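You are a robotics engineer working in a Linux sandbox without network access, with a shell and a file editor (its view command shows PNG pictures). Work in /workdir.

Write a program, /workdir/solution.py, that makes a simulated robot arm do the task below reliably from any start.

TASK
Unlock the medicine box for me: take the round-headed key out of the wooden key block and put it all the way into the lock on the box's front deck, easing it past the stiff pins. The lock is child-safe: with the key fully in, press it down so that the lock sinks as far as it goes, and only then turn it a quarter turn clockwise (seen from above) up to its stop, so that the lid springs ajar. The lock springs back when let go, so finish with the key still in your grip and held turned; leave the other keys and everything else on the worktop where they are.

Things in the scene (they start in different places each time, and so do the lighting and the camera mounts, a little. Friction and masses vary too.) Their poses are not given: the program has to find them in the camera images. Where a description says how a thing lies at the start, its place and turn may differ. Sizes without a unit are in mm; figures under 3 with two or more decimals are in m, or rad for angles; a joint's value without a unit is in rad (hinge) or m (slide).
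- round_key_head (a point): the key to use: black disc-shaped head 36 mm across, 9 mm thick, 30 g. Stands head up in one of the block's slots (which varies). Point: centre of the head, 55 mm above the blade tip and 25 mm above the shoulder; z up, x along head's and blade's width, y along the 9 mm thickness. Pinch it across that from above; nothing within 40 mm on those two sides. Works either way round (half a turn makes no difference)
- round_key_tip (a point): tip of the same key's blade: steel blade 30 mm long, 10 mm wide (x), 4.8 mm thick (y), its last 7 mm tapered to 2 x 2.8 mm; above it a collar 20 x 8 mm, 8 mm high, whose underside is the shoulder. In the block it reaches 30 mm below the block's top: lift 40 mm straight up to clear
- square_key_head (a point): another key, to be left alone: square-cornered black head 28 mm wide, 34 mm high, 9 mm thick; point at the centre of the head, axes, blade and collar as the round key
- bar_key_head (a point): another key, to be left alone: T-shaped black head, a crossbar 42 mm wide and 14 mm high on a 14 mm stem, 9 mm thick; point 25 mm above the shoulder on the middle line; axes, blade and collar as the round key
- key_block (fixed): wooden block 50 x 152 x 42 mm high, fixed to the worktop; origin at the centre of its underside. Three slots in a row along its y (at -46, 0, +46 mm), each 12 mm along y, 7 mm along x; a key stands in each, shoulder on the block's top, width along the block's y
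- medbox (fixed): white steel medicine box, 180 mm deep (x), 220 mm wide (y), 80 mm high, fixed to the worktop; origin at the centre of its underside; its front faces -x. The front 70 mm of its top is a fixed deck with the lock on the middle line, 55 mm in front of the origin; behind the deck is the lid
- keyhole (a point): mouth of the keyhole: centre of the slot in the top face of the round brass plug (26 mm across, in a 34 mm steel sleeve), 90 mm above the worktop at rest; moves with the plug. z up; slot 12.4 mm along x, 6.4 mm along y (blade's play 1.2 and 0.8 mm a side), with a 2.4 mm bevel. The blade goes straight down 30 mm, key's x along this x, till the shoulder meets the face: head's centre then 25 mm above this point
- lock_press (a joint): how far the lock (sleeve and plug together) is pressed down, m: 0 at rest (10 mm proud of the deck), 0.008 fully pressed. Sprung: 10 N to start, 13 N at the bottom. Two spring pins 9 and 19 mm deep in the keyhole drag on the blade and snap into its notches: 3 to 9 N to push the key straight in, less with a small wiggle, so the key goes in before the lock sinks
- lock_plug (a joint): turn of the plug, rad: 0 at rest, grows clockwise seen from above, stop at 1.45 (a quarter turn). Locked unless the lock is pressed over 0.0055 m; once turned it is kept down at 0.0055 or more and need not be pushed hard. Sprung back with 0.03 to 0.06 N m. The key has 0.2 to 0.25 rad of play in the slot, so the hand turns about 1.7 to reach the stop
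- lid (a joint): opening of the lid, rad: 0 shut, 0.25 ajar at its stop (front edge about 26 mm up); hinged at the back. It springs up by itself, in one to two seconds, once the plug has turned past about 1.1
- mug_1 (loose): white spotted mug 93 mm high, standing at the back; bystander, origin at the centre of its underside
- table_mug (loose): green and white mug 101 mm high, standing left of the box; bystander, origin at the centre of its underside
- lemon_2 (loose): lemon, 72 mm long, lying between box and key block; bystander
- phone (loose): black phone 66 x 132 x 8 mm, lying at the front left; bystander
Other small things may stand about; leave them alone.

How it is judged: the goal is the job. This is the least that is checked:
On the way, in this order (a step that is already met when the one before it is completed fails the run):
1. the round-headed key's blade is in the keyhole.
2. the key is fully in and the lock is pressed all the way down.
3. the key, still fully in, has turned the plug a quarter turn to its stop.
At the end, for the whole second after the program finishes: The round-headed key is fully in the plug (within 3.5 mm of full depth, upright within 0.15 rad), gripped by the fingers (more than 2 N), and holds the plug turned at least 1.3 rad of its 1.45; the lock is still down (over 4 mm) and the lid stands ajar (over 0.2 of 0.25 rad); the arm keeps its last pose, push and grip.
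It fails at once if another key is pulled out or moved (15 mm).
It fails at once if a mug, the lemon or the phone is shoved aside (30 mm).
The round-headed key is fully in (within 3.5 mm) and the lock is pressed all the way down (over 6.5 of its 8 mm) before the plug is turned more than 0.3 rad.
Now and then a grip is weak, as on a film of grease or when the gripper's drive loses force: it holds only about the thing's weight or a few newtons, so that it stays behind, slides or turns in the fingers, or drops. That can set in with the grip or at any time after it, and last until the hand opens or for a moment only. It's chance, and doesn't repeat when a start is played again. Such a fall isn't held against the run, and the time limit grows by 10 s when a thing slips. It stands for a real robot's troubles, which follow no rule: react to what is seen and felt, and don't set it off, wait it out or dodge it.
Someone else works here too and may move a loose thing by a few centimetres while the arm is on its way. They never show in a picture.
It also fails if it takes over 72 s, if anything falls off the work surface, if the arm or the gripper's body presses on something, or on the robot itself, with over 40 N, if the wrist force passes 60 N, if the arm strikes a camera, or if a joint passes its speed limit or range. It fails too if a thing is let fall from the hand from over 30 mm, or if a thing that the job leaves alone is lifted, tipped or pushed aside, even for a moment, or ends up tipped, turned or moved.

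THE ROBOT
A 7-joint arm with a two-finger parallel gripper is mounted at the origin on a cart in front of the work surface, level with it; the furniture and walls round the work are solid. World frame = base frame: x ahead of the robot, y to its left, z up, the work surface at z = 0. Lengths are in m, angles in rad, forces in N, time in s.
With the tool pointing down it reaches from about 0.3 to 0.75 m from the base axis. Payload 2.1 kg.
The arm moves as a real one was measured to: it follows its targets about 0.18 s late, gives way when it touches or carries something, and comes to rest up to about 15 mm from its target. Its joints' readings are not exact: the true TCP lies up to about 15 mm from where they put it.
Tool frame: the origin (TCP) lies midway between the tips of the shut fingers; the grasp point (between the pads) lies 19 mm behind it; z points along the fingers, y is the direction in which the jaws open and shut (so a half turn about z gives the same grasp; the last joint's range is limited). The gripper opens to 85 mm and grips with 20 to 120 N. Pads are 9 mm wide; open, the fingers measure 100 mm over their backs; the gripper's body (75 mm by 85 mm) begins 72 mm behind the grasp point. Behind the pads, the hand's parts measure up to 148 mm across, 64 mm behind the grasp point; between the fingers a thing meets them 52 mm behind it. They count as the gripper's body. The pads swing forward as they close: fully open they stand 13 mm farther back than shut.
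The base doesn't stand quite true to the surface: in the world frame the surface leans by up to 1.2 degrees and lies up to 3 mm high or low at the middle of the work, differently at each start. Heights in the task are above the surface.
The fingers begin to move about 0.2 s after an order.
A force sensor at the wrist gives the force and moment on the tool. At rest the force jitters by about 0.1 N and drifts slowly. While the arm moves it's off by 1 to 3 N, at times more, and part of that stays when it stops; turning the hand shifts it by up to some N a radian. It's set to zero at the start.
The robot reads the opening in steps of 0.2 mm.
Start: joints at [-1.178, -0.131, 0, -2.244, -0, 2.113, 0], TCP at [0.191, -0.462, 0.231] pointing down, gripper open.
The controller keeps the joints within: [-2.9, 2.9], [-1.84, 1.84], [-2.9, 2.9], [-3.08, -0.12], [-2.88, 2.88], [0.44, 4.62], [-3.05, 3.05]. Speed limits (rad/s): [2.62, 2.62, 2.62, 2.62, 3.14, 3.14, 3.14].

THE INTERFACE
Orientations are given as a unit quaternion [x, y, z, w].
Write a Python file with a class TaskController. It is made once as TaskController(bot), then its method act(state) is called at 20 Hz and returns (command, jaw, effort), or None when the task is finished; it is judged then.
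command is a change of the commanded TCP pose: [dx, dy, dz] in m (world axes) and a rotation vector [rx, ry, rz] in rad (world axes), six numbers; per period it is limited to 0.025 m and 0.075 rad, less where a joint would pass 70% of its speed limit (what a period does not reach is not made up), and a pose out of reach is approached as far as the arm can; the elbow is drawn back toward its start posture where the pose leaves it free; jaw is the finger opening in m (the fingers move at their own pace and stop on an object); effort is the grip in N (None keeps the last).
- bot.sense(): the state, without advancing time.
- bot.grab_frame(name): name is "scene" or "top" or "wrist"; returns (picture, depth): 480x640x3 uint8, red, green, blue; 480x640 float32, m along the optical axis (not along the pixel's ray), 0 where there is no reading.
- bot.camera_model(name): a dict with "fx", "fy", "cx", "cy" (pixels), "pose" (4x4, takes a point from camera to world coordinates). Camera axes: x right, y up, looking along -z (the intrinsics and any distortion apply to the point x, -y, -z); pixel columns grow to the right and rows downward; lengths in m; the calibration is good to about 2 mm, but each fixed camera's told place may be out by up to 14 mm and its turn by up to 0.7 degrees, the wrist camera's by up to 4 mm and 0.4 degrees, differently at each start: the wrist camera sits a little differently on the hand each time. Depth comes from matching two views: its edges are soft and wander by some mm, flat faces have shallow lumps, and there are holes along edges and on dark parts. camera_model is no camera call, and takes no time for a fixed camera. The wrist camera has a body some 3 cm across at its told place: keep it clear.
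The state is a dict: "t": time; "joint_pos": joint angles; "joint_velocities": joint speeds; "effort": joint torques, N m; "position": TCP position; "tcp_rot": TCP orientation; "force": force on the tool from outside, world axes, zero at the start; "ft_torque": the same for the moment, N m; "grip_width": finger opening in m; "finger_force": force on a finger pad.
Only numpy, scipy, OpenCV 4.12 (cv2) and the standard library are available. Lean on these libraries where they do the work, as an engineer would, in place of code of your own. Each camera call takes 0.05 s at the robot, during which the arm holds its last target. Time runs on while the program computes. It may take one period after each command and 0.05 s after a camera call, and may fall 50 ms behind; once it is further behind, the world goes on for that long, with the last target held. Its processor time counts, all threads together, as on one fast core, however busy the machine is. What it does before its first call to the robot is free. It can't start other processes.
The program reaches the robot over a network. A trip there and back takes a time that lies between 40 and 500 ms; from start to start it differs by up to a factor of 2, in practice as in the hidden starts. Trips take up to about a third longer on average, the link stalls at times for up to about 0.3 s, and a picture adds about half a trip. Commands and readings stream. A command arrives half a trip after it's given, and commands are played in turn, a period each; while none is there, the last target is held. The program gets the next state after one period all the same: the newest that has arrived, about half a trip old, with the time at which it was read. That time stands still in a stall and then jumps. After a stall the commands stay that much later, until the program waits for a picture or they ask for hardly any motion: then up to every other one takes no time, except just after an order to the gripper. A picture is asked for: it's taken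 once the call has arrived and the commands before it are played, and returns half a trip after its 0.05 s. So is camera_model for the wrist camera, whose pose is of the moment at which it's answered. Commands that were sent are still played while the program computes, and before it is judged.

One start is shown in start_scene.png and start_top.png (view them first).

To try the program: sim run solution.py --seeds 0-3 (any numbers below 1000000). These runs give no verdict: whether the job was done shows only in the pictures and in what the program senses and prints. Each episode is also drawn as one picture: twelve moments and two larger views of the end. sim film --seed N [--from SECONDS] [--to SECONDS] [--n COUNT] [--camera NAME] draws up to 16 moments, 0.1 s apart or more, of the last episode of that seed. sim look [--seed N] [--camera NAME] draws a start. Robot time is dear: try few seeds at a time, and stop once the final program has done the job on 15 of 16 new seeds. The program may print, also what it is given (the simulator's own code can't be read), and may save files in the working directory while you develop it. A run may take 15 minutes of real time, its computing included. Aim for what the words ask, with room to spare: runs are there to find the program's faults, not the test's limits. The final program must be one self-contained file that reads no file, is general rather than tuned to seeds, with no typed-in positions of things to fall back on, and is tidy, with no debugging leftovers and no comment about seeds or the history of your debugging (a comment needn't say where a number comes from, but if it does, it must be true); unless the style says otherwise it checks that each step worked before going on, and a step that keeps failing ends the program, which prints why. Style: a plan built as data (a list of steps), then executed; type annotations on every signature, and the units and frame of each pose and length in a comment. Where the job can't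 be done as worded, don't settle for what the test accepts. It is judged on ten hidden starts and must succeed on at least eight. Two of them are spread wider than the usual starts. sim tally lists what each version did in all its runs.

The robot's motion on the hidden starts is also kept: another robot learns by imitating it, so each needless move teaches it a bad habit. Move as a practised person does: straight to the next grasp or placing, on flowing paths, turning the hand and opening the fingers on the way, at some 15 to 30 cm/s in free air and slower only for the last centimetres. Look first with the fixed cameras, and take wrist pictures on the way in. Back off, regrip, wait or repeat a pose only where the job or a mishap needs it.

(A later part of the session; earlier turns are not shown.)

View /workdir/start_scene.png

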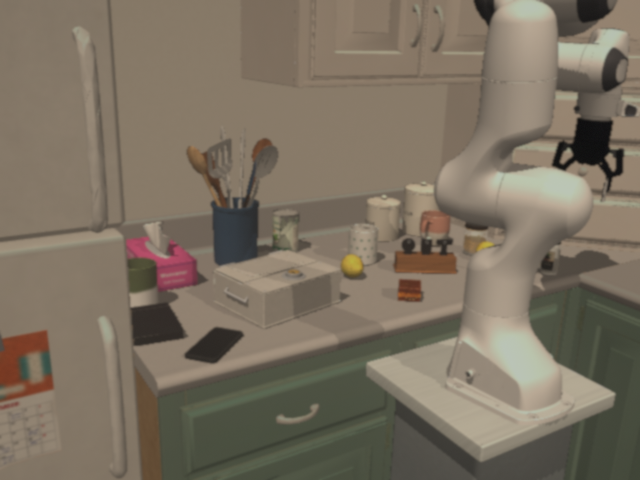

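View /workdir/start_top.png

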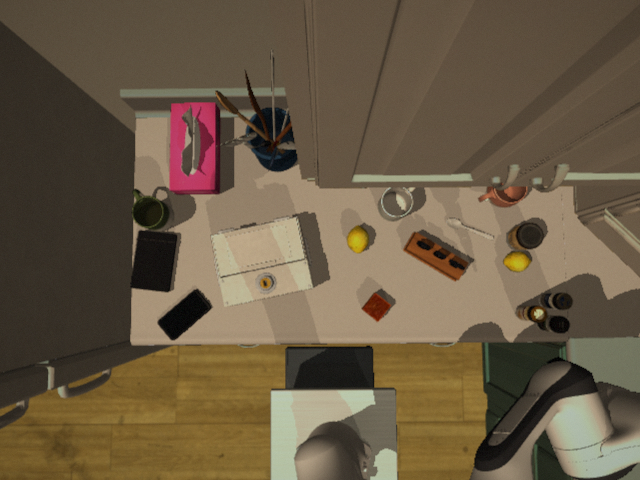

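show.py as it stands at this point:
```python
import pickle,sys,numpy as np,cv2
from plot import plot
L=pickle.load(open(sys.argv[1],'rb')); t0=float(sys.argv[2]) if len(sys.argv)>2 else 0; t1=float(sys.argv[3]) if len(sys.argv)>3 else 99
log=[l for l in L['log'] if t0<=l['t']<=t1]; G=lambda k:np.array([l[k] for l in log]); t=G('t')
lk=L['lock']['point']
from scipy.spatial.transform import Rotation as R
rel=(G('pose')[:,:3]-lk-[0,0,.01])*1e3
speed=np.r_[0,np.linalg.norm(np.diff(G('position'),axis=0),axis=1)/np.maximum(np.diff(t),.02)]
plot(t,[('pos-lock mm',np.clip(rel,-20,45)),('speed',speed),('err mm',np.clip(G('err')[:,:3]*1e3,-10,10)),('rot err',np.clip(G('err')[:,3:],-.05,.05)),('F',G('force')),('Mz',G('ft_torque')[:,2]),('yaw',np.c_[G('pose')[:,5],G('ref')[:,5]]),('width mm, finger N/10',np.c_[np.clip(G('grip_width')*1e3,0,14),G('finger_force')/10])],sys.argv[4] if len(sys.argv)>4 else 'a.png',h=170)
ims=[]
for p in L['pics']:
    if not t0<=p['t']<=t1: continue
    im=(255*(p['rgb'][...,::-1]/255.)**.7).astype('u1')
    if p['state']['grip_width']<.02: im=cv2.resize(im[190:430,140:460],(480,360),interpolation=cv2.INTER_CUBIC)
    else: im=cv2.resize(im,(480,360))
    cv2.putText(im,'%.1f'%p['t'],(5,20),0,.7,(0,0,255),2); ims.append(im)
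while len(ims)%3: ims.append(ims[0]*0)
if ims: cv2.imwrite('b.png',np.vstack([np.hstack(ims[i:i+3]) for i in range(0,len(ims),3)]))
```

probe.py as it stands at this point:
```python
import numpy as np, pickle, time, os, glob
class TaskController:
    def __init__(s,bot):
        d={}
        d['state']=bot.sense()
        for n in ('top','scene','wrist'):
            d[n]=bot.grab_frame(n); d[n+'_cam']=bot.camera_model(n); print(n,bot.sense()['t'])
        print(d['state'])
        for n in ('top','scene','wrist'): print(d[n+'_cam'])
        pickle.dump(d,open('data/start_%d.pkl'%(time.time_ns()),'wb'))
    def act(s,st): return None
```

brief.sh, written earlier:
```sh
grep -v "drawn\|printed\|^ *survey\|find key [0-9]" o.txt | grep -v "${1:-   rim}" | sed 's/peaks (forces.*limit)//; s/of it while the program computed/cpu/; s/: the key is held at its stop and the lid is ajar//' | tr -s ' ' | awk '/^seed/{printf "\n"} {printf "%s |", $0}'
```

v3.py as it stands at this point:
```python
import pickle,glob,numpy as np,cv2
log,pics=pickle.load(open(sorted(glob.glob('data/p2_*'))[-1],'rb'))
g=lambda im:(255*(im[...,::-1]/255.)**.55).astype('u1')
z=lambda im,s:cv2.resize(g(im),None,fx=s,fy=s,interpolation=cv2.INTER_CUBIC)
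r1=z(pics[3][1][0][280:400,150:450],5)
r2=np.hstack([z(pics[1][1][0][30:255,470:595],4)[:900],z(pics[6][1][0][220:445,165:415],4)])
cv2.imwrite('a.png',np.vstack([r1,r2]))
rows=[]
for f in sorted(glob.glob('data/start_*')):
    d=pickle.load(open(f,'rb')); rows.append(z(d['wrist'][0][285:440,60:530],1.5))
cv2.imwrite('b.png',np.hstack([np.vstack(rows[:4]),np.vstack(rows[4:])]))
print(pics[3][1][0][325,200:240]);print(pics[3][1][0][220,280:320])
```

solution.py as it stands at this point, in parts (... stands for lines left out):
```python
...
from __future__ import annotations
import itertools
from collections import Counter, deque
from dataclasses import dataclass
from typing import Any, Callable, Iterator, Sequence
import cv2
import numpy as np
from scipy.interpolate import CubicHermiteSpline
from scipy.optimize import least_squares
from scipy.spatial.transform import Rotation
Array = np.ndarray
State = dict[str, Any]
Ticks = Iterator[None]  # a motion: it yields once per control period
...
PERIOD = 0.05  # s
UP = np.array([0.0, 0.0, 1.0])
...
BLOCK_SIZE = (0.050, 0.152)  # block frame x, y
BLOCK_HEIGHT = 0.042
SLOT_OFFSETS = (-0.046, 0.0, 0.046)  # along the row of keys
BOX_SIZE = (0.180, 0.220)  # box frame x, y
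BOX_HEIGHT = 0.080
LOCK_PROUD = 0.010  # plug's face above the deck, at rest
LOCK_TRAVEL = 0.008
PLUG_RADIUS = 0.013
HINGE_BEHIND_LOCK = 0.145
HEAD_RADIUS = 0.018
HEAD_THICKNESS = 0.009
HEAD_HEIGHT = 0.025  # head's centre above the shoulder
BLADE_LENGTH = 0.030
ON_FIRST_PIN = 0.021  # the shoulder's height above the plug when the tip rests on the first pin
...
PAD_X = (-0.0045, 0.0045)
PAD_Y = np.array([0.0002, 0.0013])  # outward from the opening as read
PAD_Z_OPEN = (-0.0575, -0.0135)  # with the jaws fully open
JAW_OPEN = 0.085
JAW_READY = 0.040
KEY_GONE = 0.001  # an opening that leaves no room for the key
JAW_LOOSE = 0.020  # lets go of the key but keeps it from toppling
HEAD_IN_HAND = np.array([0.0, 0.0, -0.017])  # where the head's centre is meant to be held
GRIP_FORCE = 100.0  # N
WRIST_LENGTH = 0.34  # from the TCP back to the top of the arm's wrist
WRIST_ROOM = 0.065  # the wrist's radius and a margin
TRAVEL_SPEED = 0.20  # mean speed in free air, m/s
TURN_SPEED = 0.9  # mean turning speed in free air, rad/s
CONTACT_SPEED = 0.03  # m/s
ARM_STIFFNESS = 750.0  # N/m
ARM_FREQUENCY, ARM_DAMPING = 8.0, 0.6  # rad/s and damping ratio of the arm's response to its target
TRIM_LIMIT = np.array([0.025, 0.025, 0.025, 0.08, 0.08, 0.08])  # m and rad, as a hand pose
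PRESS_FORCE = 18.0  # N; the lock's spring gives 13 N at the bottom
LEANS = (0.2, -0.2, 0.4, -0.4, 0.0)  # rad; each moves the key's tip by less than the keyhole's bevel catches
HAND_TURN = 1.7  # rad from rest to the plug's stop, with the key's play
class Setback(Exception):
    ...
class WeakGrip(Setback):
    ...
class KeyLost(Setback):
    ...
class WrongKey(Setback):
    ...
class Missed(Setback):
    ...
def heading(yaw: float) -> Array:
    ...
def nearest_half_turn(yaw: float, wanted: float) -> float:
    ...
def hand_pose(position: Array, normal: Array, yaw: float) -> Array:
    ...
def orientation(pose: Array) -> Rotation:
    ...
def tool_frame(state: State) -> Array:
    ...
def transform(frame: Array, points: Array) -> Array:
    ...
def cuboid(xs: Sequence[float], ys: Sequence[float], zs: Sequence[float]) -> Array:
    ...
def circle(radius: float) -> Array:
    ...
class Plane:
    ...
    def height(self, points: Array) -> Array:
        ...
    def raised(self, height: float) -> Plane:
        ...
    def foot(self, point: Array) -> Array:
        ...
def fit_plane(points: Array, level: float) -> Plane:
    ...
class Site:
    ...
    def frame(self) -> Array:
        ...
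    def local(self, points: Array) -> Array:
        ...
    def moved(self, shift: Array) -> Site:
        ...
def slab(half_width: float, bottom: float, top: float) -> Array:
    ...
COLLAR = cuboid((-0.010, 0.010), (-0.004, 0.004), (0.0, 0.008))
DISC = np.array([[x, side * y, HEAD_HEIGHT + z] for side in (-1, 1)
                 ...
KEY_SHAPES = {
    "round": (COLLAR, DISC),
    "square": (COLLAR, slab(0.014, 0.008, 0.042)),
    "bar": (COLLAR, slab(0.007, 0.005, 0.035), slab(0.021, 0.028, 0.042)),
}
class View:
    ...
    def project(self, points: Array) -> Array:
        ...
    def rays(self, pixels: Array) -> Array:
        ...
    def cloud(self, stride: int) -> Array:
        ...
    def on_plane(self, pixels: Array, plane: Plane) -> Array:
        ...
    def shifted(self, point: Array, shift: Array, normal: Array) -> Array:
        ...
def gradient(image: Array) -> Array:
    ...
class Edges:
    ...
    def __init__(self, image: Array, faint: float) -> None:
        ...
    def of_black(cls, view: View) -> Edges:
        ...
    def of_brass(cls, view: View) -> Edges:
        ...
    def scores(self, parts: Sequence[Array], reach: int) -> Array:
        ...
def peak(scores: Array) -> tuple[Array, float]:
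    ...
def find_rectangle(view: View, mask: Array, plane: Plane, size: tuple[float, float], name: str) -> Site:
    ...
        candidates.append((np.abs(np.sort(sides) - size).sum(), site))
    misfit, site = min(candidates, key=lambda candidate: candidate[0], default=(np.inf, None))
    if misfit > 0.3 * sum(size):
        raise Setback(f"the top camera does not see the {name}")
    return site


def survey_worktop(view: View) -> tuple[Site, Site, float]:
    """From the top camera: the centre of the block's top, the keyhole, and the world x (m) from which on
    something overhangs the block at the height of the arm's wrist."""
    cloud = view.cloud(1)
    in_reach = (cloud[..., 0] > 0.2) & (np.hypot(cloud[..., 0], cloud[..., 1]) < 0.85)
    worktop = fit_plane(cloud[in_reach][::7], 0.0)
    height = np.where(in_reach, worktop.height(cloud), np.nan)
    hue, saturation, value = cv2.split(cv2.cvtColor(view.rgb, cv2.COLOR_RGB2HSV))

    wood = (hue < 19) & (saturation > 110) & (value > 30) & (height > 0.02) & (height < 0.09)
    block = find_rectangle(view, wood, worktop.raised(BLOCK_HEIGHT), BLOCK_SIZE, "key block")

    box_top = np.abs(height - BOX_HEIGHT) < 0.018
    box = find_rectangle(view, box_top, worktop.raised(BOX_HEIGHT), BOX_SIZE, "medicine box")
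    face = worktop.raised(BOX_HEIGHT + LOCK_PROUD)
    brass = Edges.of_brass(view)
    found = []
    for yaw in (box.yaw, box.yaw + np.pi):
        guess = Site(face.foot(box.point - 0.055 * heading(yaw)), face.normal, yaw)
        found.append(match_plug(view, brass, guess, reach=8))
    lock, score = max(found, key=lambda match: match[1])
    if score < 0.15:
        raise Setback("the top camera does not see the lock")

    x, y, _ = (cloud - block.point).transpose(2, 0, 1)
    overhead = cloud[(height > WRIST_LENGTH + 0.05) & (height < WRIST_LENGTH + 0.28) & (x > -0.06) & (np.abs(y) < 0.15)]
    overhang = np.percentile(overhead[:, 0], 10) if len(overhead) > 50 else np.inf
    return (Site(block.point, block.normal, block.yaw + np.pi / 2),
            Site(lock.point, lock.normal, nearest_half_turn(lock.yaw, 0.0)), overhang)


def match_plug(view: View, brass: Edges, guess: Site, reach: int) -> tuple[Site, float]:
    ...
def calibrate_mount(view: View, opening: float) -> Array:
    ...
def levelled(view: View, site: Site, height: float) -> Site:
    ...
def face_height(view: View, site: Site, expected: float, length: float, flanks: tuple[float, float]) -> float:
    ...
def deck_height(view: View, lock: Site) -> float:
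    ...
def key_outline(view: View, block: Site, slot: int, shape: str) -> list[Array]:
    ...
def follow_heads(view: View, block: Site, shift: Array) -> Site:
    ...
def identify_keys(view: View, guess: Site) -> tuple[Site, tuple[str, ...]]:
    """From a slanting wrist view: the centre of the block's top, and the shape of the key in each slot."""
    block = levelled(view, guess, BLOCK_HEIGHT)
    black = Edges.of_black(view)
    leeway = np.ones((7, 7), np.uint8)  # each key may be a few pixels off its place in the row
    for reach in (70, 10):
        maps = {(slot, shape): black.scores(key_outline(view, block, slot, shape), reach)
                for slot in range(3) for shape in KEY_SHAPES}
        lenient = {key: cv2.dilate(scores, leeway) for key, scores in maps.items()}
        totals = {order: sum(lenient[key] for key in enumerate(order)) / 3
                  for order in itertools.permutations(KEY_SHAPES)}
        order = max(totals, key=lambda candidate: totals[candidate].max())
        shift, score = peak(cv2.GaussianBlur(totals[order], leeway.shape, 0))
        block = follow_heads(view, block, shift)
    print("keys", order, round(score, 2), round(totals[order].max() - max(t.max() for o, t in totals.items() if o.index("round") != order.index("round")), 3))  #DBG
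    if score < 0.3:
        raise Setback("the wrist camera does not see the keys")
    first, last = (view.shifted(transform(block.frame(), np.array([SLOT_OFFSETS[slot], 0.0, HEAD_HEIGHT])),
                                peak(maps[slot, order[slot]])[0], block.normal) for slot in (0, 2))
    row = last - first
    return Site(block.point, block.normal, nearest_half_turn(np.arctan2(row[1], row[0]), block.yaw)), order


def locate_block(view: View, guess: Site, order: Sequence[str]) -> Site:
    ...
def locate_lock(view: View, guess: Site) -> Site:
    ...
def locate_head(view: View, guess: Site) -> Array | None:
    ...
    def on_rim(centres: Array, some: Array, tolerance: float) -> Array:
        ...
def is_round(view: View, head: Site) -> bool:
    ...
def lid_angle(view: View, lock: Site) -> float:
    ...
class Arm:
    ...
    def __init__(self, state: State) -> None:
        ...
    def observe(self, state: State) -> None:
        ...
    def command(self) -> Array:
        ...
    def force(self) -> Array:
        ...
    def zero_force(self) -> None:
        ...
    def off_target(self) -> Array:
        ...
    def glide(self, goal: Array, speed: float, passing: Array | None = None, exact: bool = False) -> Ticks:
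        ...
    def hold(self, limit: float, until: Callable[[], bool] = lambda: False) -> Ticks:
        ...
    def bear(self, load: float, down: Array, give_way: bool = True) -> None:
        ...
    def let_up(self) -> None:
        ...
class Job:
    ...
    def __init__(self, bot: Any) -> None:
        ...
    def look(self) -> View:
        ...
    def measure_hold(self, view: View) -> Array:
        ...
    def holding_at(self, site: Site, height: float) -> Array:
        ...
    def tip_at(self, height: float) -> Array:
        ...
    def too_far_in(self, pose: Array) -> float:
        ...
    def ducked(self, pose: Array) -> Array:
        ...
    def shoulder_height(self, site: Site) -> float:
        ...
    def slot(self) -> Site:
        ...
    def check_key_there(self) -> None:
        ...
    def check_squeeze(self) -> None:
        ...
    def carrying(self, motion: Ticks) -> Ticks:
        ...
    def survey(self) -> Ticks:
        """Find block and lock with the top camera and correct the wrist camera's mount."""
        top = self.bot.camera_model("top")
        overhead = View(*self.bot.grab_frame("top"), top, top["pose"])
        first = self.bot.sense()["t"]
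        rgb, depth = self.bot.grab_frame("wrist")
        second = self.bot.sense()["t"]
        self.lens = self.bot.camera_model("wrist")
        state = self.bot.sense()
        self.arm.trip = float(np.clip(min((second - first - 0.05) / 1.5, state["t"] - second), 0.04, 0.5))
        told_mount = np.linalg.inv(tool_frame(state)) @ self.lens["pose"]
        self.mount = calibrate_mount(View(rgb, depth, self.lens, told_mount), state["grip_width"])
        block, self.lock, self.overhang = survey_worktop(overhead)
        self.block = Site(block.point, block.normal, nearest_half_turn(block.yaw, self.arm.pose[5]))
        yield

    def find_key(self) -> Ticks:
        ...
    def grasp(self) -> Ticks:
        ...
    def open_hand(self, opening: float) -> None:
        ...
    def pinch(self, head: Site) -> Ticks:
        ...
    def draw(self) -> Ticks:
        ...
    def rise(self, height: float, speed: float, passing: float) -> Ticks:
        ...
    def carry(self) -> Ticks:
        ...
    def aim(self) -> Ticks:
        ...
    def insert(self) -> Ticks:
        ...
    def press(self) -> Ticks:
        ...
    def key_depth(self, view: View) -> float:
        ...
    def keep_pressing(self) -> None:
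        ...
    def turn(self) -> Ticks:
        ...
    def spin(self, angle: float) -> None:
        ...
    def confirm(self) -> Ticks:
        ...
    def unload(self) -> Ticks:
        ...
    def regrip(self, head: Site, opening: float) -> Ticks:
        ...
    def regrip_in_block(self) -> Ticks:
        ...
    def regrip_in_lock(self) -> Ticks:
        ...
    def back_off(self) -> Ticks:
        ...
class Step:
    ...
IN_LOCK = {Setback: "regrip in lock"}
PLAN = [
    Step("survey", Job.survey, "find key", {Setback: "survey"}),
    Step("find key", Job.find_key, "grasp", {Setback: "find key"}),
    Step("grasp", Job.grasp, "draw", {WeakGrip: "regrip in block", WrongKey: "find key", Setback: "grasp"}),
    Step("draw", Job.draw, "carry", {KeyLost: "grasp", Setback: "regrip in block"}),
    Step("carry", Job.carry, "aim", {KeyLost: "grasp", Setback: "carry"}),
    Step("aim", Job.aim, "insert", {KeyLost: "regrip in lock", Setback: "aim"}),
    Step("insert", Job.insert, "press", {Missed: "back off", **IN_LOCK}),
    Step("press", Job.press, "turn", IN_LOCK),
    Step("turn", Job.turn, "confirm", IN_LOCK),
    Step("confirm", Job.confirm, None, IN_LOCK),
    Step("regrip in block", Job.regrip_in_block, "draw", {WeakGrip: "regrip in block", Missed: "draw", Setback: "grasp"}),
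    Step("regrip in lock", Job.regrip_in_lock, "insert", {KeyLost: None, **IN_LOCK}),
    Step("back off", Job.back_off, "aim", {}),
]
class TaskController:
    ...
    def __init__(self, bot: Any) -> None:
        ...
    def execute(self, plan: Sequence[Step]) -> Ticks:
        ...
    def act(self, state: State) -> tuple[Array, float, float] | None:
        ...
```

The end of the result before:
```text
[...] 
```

```bash
cd /workdir; python3 show.py data/run_215822874692.pkl 9.3 12.3 c.png; sim film --seed 12 --from 10.2 --to 11.8 --n 12 --camera wrist
```

```text
picture: /workdir/pics/part_1_12.png
```

View /workdir/pics/part_1_12.png

View /workdir/b.png

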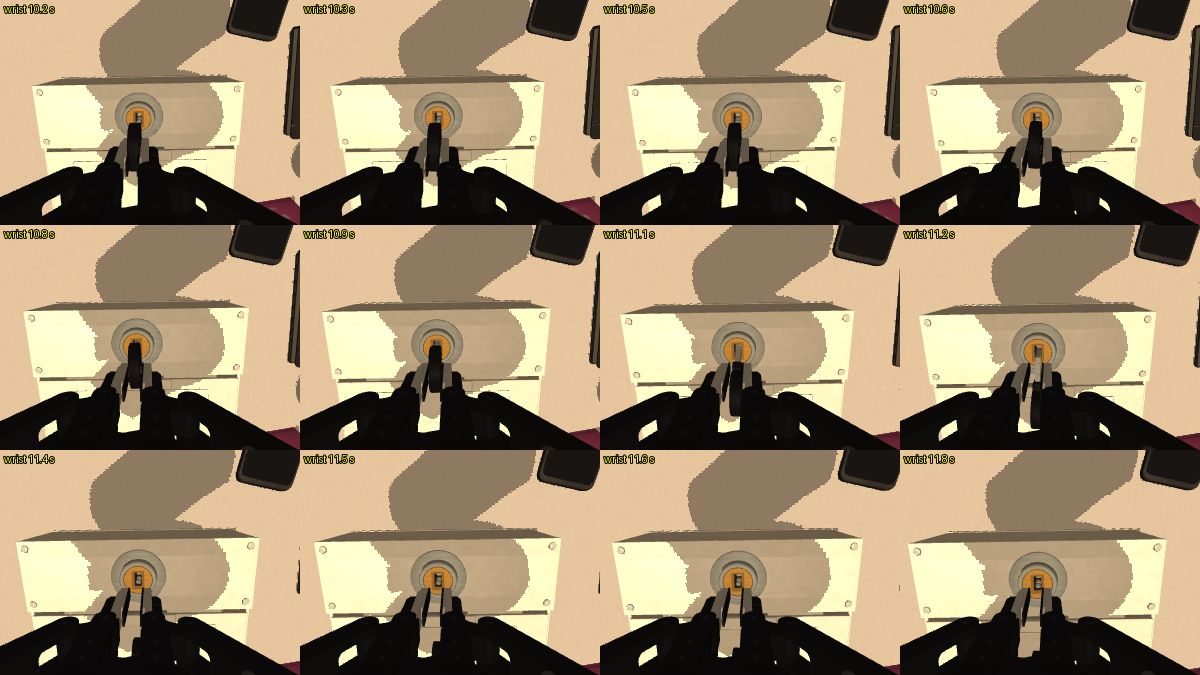

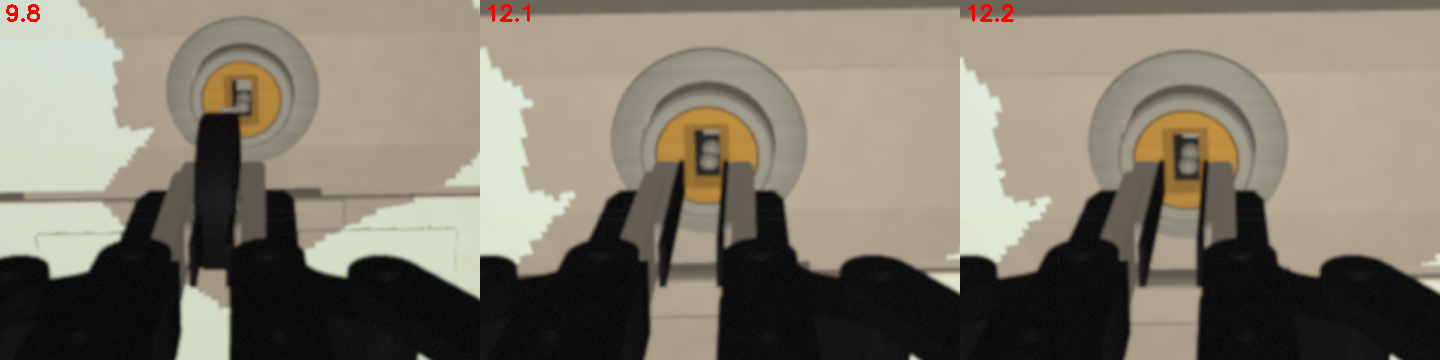

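```bash
cd /workdir; rm -f looks.txt; for s in $(seq 100 147); do echo $s $(sim look --seed $s --camera top | cut -d' ' -f2) >> looks.txt; done; python3 - <<'E'
import cv2,numpy as np
ims=[]
for l in open('looks.txt'):
    s,f=l.split(); im=cv2.resize(cv2.imread(f)[150:370,130:570],(330,165),interpolation=cv2.INTER_AREA); cv2.putText(im,s,(3,14),0,.5,(0,255,255),2); ims.append(im)
cv2.imwrite('a.png',np.vstack([np.hstack(ims[i:i+5]) for i in range(0,45,5)]))
E
```

View /workdir/a.png

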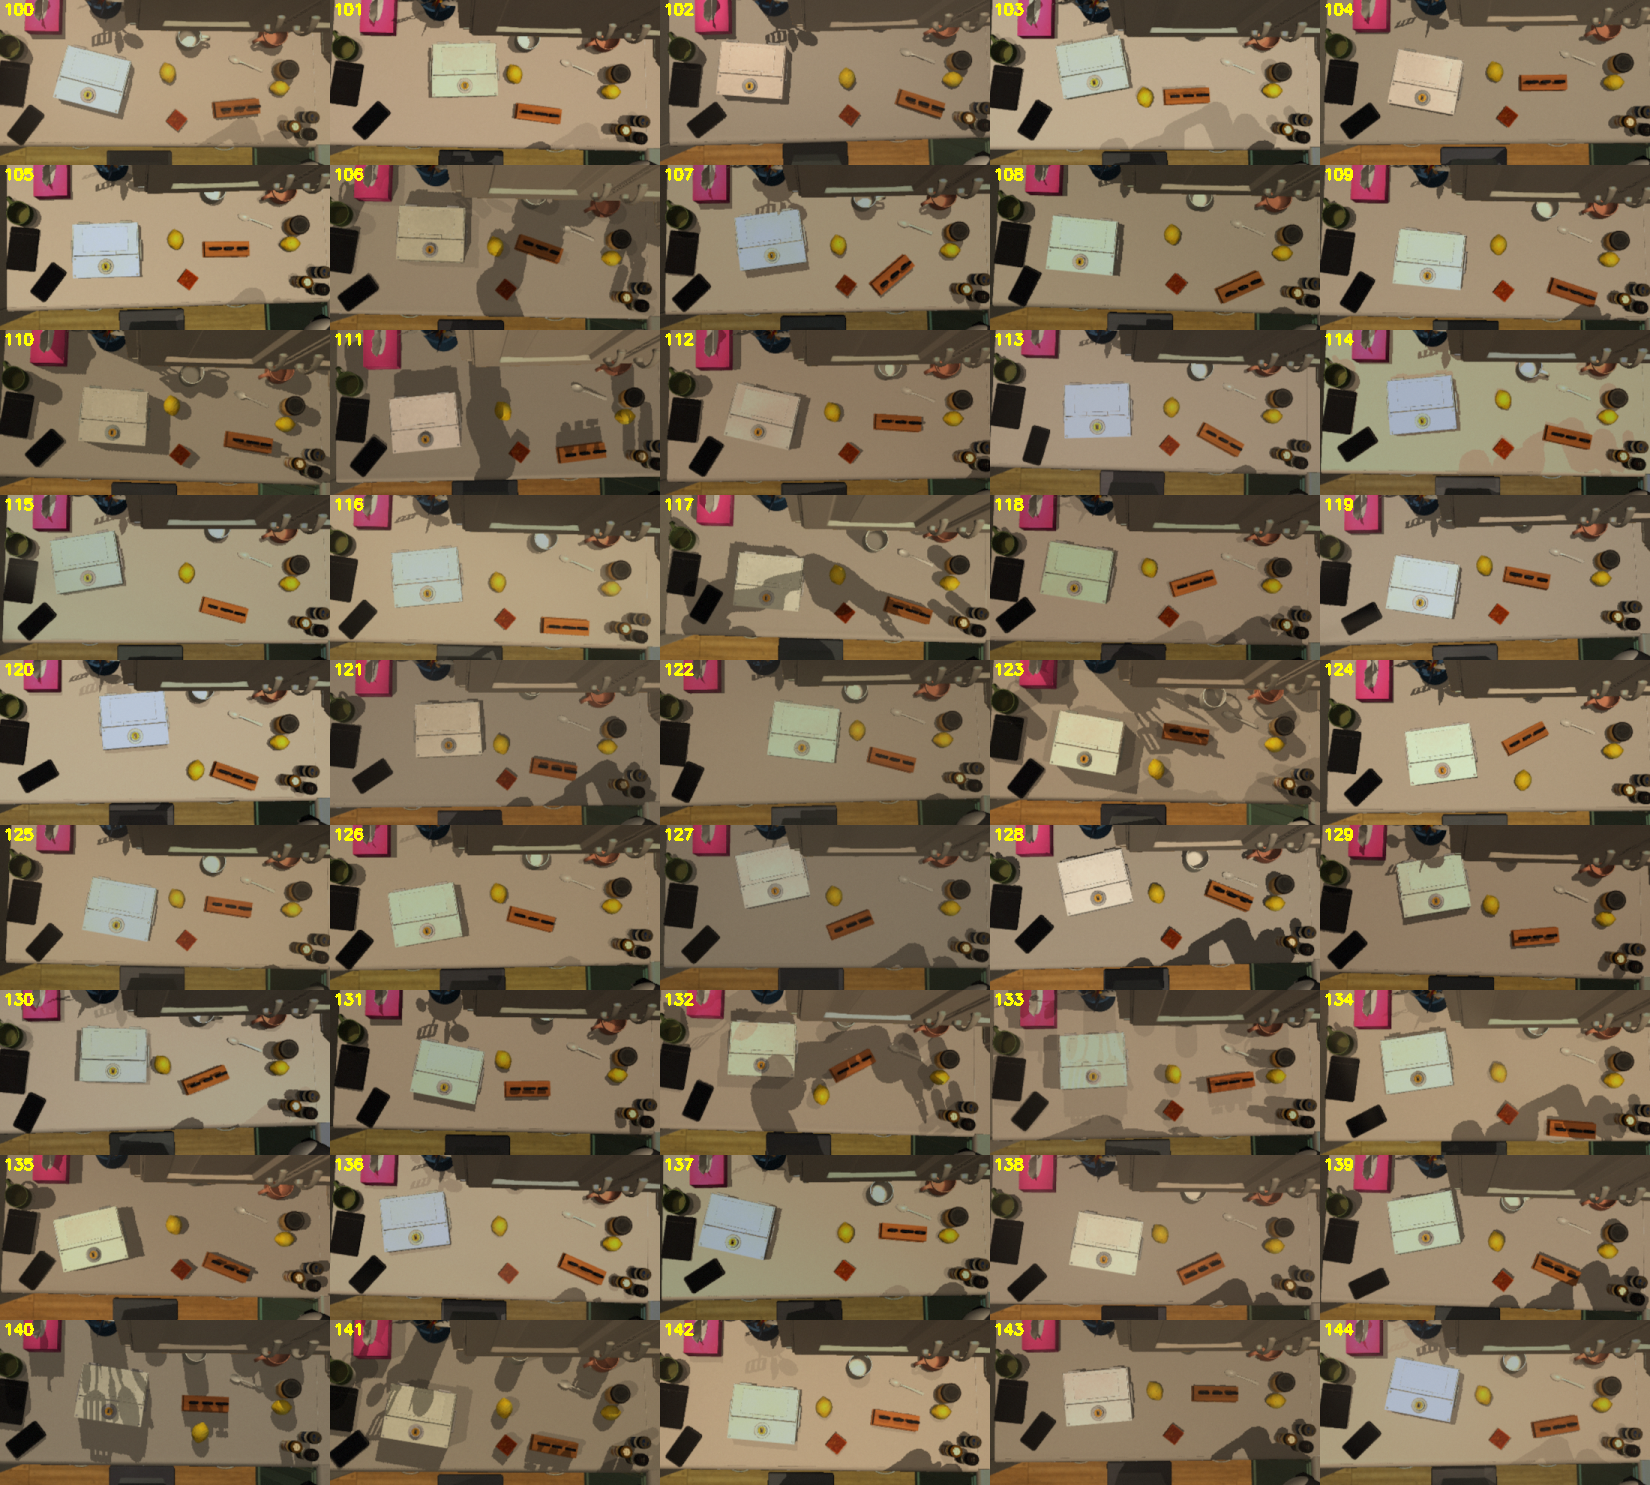

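```bash
cd /workdir; mkdir -p data/old; mv data/start_* data/old/; sed -i '/print(d/d; /for n in .*print(d/d; s/; print(n,bot.sense()\[.t.\])//' probe.py; sim run probe.py --seeds 106,107,111,117,120,123,127,132,134,135,140,141 | grep -c ran; cat > v16.py <<'E'
import pickle,glob,time,numpy as np
import solution as S
from solution import *
np.set_printoptions(precision=3,suppress=True,linewidth=150)
ims=[]
_p=S.peak; sc=[]
def pk(m): r=_p(m); sc.append(round(r[1],2)); return r
S.peak=pk
for f in sorted(glob.glob('data/start_*')):
    d=pickle.load(open(f,'rb')); M=np.linalg.inv(tool_frame(d['state']))@d['wrist_cam']['pose']; sc.clear()
    v=View(*d['top'],d['top_cam'],d['top_cam']['pose']); im=(255*(v.rgb[...,::-1]/255)**.7).astype('u1')
    try:
        m=calibrate_mount(View(*d['wrist'],d['wrist_cam'],M),d['state']['grip_width'])
        b,l,o=survey_worktop(v); print((m-M)[:3,3]*1e3,b.point,round(b.yaw,2),l.point,round(l.yaw,2),round(o,3),sc[4:])
        for s,P in ((b,[[-.076,-.025,0],[.076,-.025,0],[.076,.025,0],[-.076,.025,0]]),(l,[[0,0,0],[-.035,-.11,-.01],[.145,-.11,-.01],[.145,.11,-.01],[-.035,.11,-.01]])):
            cv2.polylines(im,[(v.project(transform(s.frame(),np.array(P)))*16).astype('i4')],True,(0,255,0),1,cv2.LINE_AA,4)
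    except Setback as e: print(e,sc)
    ims.append(cv2.resize(im[160:360,160:560],None,fx=1.3,fy=1.3))
cv2.imwrite('a.png',np.vstack([np.hstack(ims[i:i+3]) for i in range(0,len(ims),3)]))
E
python3 v16.py
```

View /workdir/a.png

```text
12
[-0.842  0.541 -0.802] [ 0.389 -0.279  0.038] 2.25 [0.461 0.124 0.08 ] 0.13 0.573 [0.63, 0.78, 0.73, 0.05]
[ 0.867 -0.408 -3.022] [ 0.362 -0.315  0.042] 4.42 [0.397 0.163 0.097] -0.09 0.563 [0.62, 0.82, 0.03, 0.74]
[-2.087  0.272  1.042] [ 0.349 -0.329  0.042] 1.67 [0.411 0.186 0.085] 0.07 0.572 [0.6, 0.82, 0.75, 0.03]
[-0.533 -0.016  2.087] [ 0.491 -0.23   0.032] 4.37 [0.48  0.135 0.085] -0.04 0.559 [0.61, 0.78, 0.04, 0.74]
[-0.048 -2.503 -0.343] [ 0.354 -0.324  0.036] 4.36 [0.493 0.017 0.077] 0.08 0.574 [0.62, 0.79, 0.69, 0.01]
[-1.903 -1.686 -1.029] [ 0.417 -0.116  0.05 ] 1.91 [0.529 0.132 0.102] 0.21 0.564 [0.67, 0.84, 0.71, 0.04]
[-0.512  1.018  1.907] [ 0.511 -0.171  0.047] 2.06 [0.499 0.138 0.094] -0.02 0.573 [0.65, 0.81, 0.03, 0.75]
[-1.474 -0.977  2.256] [ 0.51  -0.151  0.041] 4.58 [0.417 0.19  0.094] -0.16 0.585 [0.62, 0.83, 0.06, 0.75]
[-0.5   -1.515  2.016] [ 0.473 -0.204  0.041] 4.67 [0.441 0.119 0.088] -0.15 0.568 [0.63, 0.81, 0.03, 0.75]
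[ 1.313 -3.245 -1.119] [ 0.305 -0.338  0.04 ] 4.63 [0.476 0.168 0.087] 0.13 0.254 [0.6, 0.81, 0.74, 0.08]
[-2.934  0.39   3.441] [ 0.345 -0.278  0.041] 4.53 [0.394 0.182 0.092] -0.18 0.565 [0.67, 0.83, 0.03, 0.72]
[-1.638 -1.796 -3.061] [ 0.359 -0.274  0.045] 4.35 [0.395 0.181 0.085] 0.26 0.569 [0.68, 0.81, 0.74, 0.06]
```

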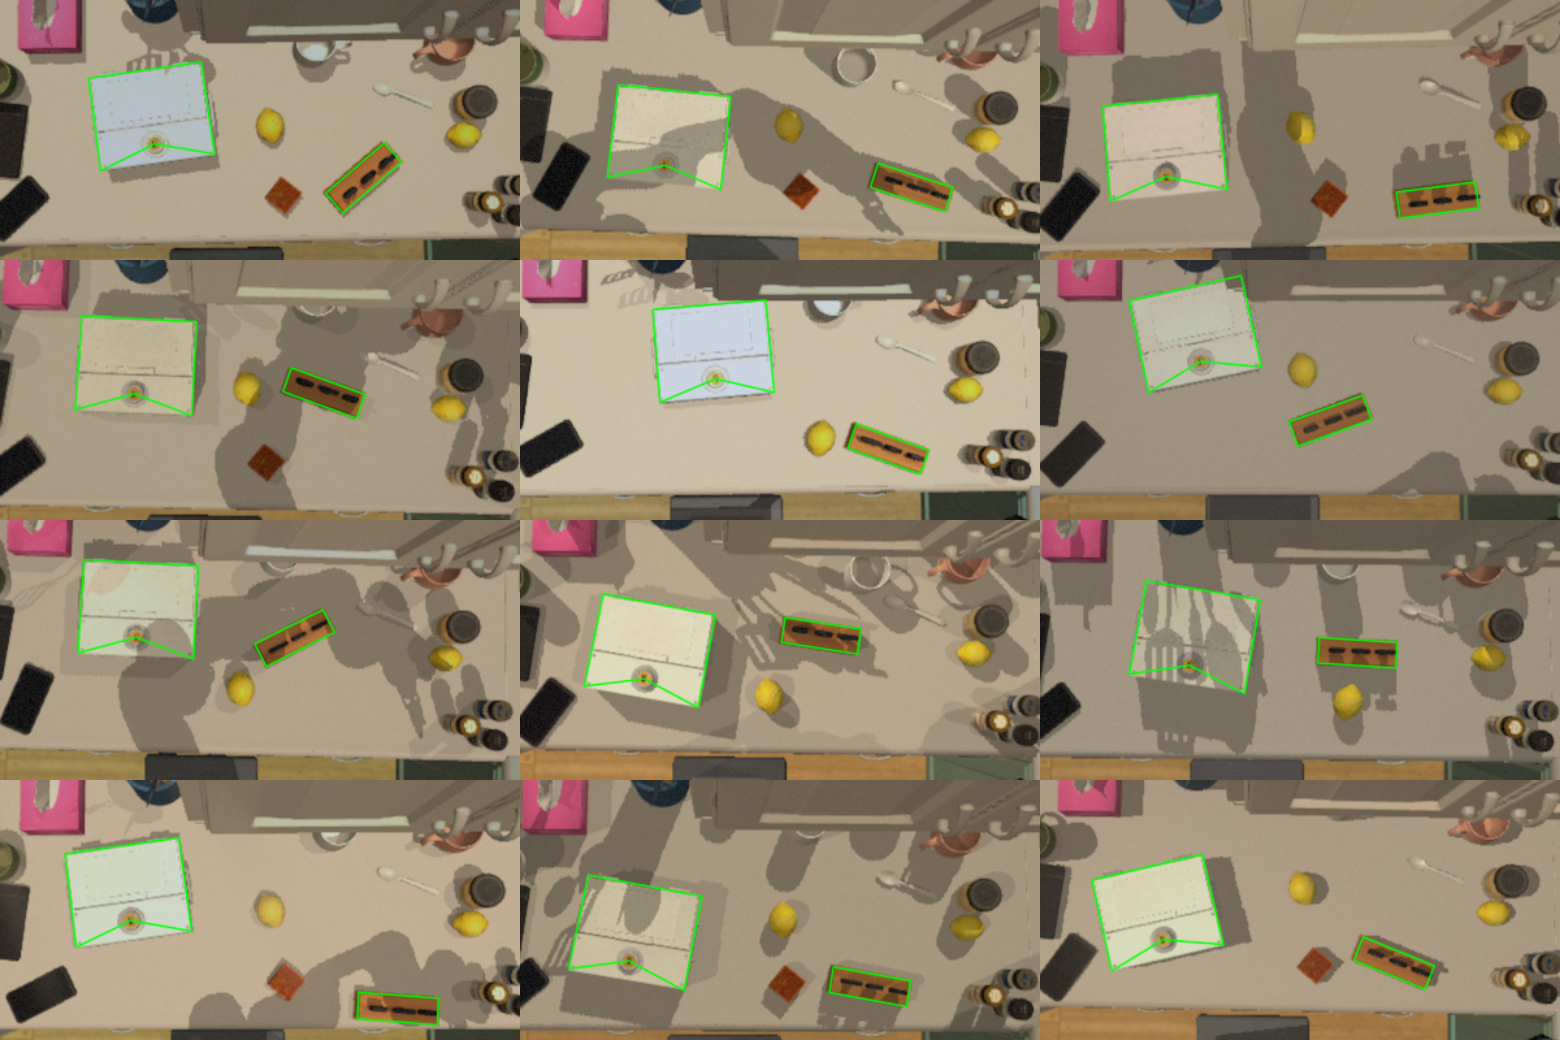

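```bash
cd /workdir; python3 - <<'E'
exec(open('ed.py').read())
rep("def survey_worktop(view: View)","def survey_worktop(view: View, hand: Array)")
rep('''something overhangs the block at the height of the arm's wrist."""''','''something overhangs the block at the height of the arm's wrist. The parked hand is at hand (world, m)."""''')
between("    x, y, _ = (cloud - block.point)","    overhang = np",'''    behind_block = (cloud[..., 0] > hand[0] + 0.2) & (np.abs(cloud[..., 1] - block.point[1]) < 0.15)
    overhead = cloud[behind_block & (height > WRIST_LENGTH + 0.05) & (height < WRIST_LENGTH + 0.28)]
''')
rep("survey_worktop(overhead)",'survey_worktop(overhead, state["position"])')
rep("reach=8))","reach=12))"); rep("score < 0.15","score < 0.3")
save()
E
sed -i 's/survey_worktop(v)/survey_worktop(v,d["state"]["position"])/' v16.py; python3 v16.py | cut -c 70-; python3 mkdev.py;  sim run dev.py --seeds 107,111,117,120,127,132,134,140 > o.txt; sh brief.sh "   rim\|round [0-9]"
```

```text
] 0.13 0.573 [0.63, 0.78, 0.73, 0.06]
] -0.09 0.563 [0.62, 0.82, 0.03, 0.74]
] 0.07 0.572 [0.6, 0.82, 0.75, 0.03]
] -0.04 0.559 [0.61, 0.78, 0.04, 0.74]
] 0.08 0.574 [0.62, 0.79, 0.69, 0.01]
] 0.21 0.564 [0.67, 0.84, 0.71, 0.04]
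] -0.02 0.573 [0.65, 0.81, 0.08, 0.75]
] -0.16 0.585 [0.62, 0.83, 0.06, 0.75]
] -0.15 0.568 [0.63, 0.81, 0.03, 0.75]
] 0.13 0.573 [0.6, 0.81, 0.74, 0.08]
] -0.18 0.565 [0.67, 0.83, 0.04, 0.72]
] 0.26 0.569 [0.68, 0.81, 0.74, 0.06]

seed 107: ran (16.71 s, 0.12 s cpu) | : {'wrist_N': 21.9, 'joint_speed': 0.37} | keys ('square', 'round', 'bar') 0.66 0.145 | overhang 0.5790066263220219 [ 0.3951 -0.2763 0.0445] | grasp 1.7917 | row 0.62 [ 0.1148 -0.8282 -2.5461] | pinch [ -1.0385 0.0978 -13.7855] | draw 5.0833 | carry 5.9333 | lock 0.73 [2.2595 6.8842 5.6231] | hold [ -1.8502 -0. -20.0548] | aim 8.1 | lock 0.6 [-0.2804 1.2678 0.9174] | hold [ -1.9525 0. -19.9827] | insert 9.8083 | press 11.2583 | hold [ -1.9554 0. -20.1393] | depth 8.5 -8.2 [-1.4123 0.5233] [-5.2442 -0.7318 18.404 ] | turn 12.4083 | stop 1.75 0.036 0.133 | confirm 14.7583 | hold [ -1.8061 -0. -20.1719] | depth 8.8 -8.3 [-0.6416 0.5751] [-1.2874 -0.2467 17.7105] | lid 0.243 [-0.0683 0.2795 0.2245] 1.82 | Done. | saved data/run_216180322890.pkl trip 0.094 t 15.2 |
seed 111: ran (16.87 s, 0.1 s cpu) | : {'wrist_N': 22.27, 'joint_speed': 0.38} | keys ('round', 'square', 'bar') 0.64 0.167 | overhang 0.5757176272884021 [ 0.3533 -0.3265 0.0504] | grasp 1.475 | row 0.52 [3.0574 1.0011 3.0727] | pinch [ -0.4511 0.7322 -13.847 ] | draw 4.6833 | carry 5.5333 | lock 0.68 [1.4543 4.9245 3.7866] | hold [ -1.3004 0. -13.3785] | aim 8.0333 | lock 0.6 [-0.5252 5.4795 -0.0697] | hold [ -1.3943 0. -13.2371] | insert 9.9 | press 11.4417 | hold [ -1.5328 0. -13.2867] | depth 8.8 -9.3 [-1.1832 0.238 ] [-4.7751 -1.4441 17.9525] | turn 12.5417 | stop 1.74 0.075 0.165 | confirm 14.7917 | hold [ -1.2788 -0. -13.4156] | depth 8.9 -9.3 [-0.0472 0.2552] [ 1.0109 -0.9223 16.57 ] | lid 0.24 [-0.2074 -0.2135 0.2994] 1.81 | Done. | saved data/run_216181869261.pkl trip 0.094 t 15.1 |
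seed 117: ran (17.57 s, 0.11 s cpu) | : {'wrist_N': 21.94, 'joint_speed': 0.45} | keys ('round', 'bar', 'square') 0.66 0.124 | overhang 0.5757197992994725 [ 0.3748 -0.3415 0.0419] | grasp 1.6083 | row 0.45 [1.861 3.4634 2.0472] | pinch [ -1.3069 1.4886 -14.6632] | draw 5.2083 | carry 6.0583 | lock 0.73 [ 3.4834 12.1109 -2.154 ] | hold [ -1.7351 0. -14.1335] | aim 8.4917 | lock 0.62 [-2.0832 3.758 2.5116] | hold [ -1.8505 -0. -14.1578] | insert 10.3333 | press 11.825 | hold [ -1.7278 -0. -14.1979] | depth 8.4 -8.9 [-1.1865 0.6465] [-5.2717 -1.9024 17.9344] | turn 12.8167 | stop 1.72 0.106 0.19 | confirm 15.025 | hold [ -1.8565 0. -14.0754] | depth 8.4 -9.1 [-0.7014 -0.3979] [-1.5424 -1.3095 17.6198] | lid 0.22 [-0.33 0.2502 0.2791] 1.79 | hold [ -1.6719 0. -14.192 ] | depth 8.2 -9.0 [-0.8182 -0.6176] [-0.4984 -1.3029 17.1217] | lid 0.251 [-0.3563 -0.0602 0.276 ] 1.8 | Done. | saved data/run_216183507039.pkl trip 0.083 t 16.0 |
seed 120: ran (16.47 s, 0.07 s cpu) | : {'wrist_N': 20.35, 'joint_speed': 0.49} | keys ('bar', 'round', 'square') 0.67 0.096 | overhang 0.5798542232340687 [ 0.3594 -0.319 0.0468] | grasp 1.55 | row 0.57 [0.7674 3.1271 1.3406] | pinch [ -1.4474 1.2148 -14.1065] | draw 4.6 | carry 5.45 | lock 0.7 [3.6447 7.6263 3.4761] | hold [ -2.4939 -0. -14.8423] | aim 7.9833 | lock 0.57 [-0.8849 -0.3132 1.1466] | hold [ -2.5792 0. -14.7896] | insert 9.6333 | press 11.0833 | hold [ -2.5237 0. -14.92 ] | depth 8.5 -8.5 [-1.3098 1.1076] [-4.5495 0.6354 18.4514] | turn 12.1333 | stop 1.73 0.069 0.159 | confirm 14.5333 | hold [ -2.3512 -0. -14.8756] | depth 8.7 -8.6 [-0.0226 0.2002] [ 0.0056 -0.0515 17.9734] | lid 0.234 [-0.0156 -0.0237 0.2361] 1.81 | Done. | saved data/run_216186943783.pkl trip 0.067 t 14.9 |
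seed 127: ran (16.42 s) | : {'wrist_N': 21.39, 'joint_speed': 0.37} | keys ('square', 'round', 'bar') 0.65 0.108 | overhang 0.5660426473230111 [ 0.4186 -0.1363 0.0406] | grasp 2.2083 | row 0.61 [0.636 2.1461 1.9326] | pinch [ -0.5901 1.3272 -14.8325] | draw 5.0917 | carry 5.9583 | lock 0.71 [ 1.8324 11.8581 -0.6276] | hold [ -1.6875 -0. -14.5675] | aim 7.7167 | lock 0.59 [ 0.2778 -2.2159 0.6733] | hold [ -1.7394 0. -14.6326] | insert 9.5667 | press 11.0167 | hold [ -1.5458 0. -14.8161] | depth 8.4 -7.9 [-1.9029 1.2801] [-5.3288 -0.8972 17.0076] | turn 12.0667 | stop 1.75 0.068 0.164 | confirm 14.5167 | hold [ -1.516 -0. -14.749] | depth 9.0 -8.1 [-1.625 1.0933] [ 1.0278 0.0497 17.5133] | lid 0.247 [-0.0694 -0.2778 0.2675] 1.81 | Done. | saved data/run_216223442006.pkl trip 0.061 t 14.9 |
seed 132: ran (17.33 s, 0.07 s cpu) | : {'wrist_N': 22.24, 'joint_speed': 0.37} | keys ('bar', 'square', 'round') 0.62 0.069 | overhang 0.5726470867356019 [ 0.5105 -0.1733 0.0476] | grasp 2.3167 | row 0.65 [-2.062 0.5159 1.1135] | pinch [ -3.0382 0.7425 -16.7557] | draw 5.3667 | hold [ -4.2119 -0. -16.8581] | carry 7.0167 | lock 0.7 [-1.0097 10.5465 0.9588] | hold [ -4.1001 0. -16.8763] | aim 8.8583 | lock 0.59 [ 0.7932 -0.7855 0.8098] | hold [ -4.222 0. -16.8531] | insert 10.6167 | press 12.0583 | hold [ -4.4146 0. -16.839 ] | depth 8.7 -8.4 [-2.0537 0.6238] [-4.8505 -0.5354 17.7992] | turn 13.1167 | stop 1.76 0.079 0.166 | confirm 15.4667 | hold [ -3.9449 -0. -16.9612] | depth 8.5 -8.3 [-1.4897 -0.1455] [-0.6839 -0.1298 17.5383] | lid 0.233 [-0.2785 0.2299 0.2894] 1.82 | Done. | saved data/run_216230188142.pkl trip 0.056 t 15.9 |
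seed 134: ran (16.36 s, 0.05 s cpu) | : {'wrist_N': 20.43, 'joint_speed': 0.39} | keys ('square', 'bar', 'round') 0.63 0.115 | overhang 0.5770163204683378 [ 0.3092 -0.3327 0.0404] | grasp 1.2 | row 0.54 [0.173 0.0463 2.6647] | pinch [ -0.8262 0.7214 -14.3559] | draw 3.9833 | carry 4.8333 | lock 0.65 [ 6.3339 10.1403 7.5947] | hold [ -1.5205 0. -14.1768] | aim 7.7833 | lock 0.5 [ 0.6858 1.1741 -0.6628] | hold [ -1.6382 -0. -14.2032] | insert 9.725 | press 11.175 | hold [ -1.5859 -0. -14.1899] | depth 8.7 -8.3 [-2.4265 0.4994] [-4.7422 -1.4666 19.2454] | turn 12.275 | stop 1.72 0.079 0.167 | confirm 14.4833 | hold [ -1.5808 0. -14.132 ] | depth 8.6 -8.3 [-1.8232 0.1147] [ 0.0905 -0.1756 16.3997] | lid 0.223 [ 0.0295 -0.0609 0.2354] 1.78 | Done. | saved data/run_216228316882.pkl trip 0.058 t 14.9 |
seed 140: ran (16.17 s, 0.12 s cpu) | : {'wrist_N': 22.94, 'joint_speed': 0.38} | keys ('square', 'round', 'bar') 0.65 0.14 | overhang 0.5811893016811103 [ 0.4862 -0.2176 0.0457] | grasp 2.0917 | row 0.63 [-0.8165 0.3762 0.8174] | pinch [ -1.7007 1.2755 -14.861 ] | draw 4.975 | carry 5.8333 | lock 0.73 [1.614 6.2129 0.6701] | hold [ -2.7691 -0. -15.6183] | aim 7.6083 | lock 0.59 [0.6681 0.9828 0.4375] | hold [ -2.6085 0. -15.7708] | insert 9.35 | press 10.8 | hold [ -2.5728 0. -15.7603] | depth 8.7 -8.5 [-1.7421 1.2947] [-5.4489 -0.1046 17.9992] | turn 11.7833 | stop 1.75 0.076 0.173 | confirm 14.2333 | hold [ -2.4864 -0. -15.7846] | depth 8.7 -8.5 [-1.0754 0.1611] [ 0.347 -0.5029 16.2372] | lid 0.238 [-0.3941 -0.0431 0.2827] 1.83 | Done. | saved data/run_216226105961.pkl trip 0.042 t 14.6 |8 run |
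```

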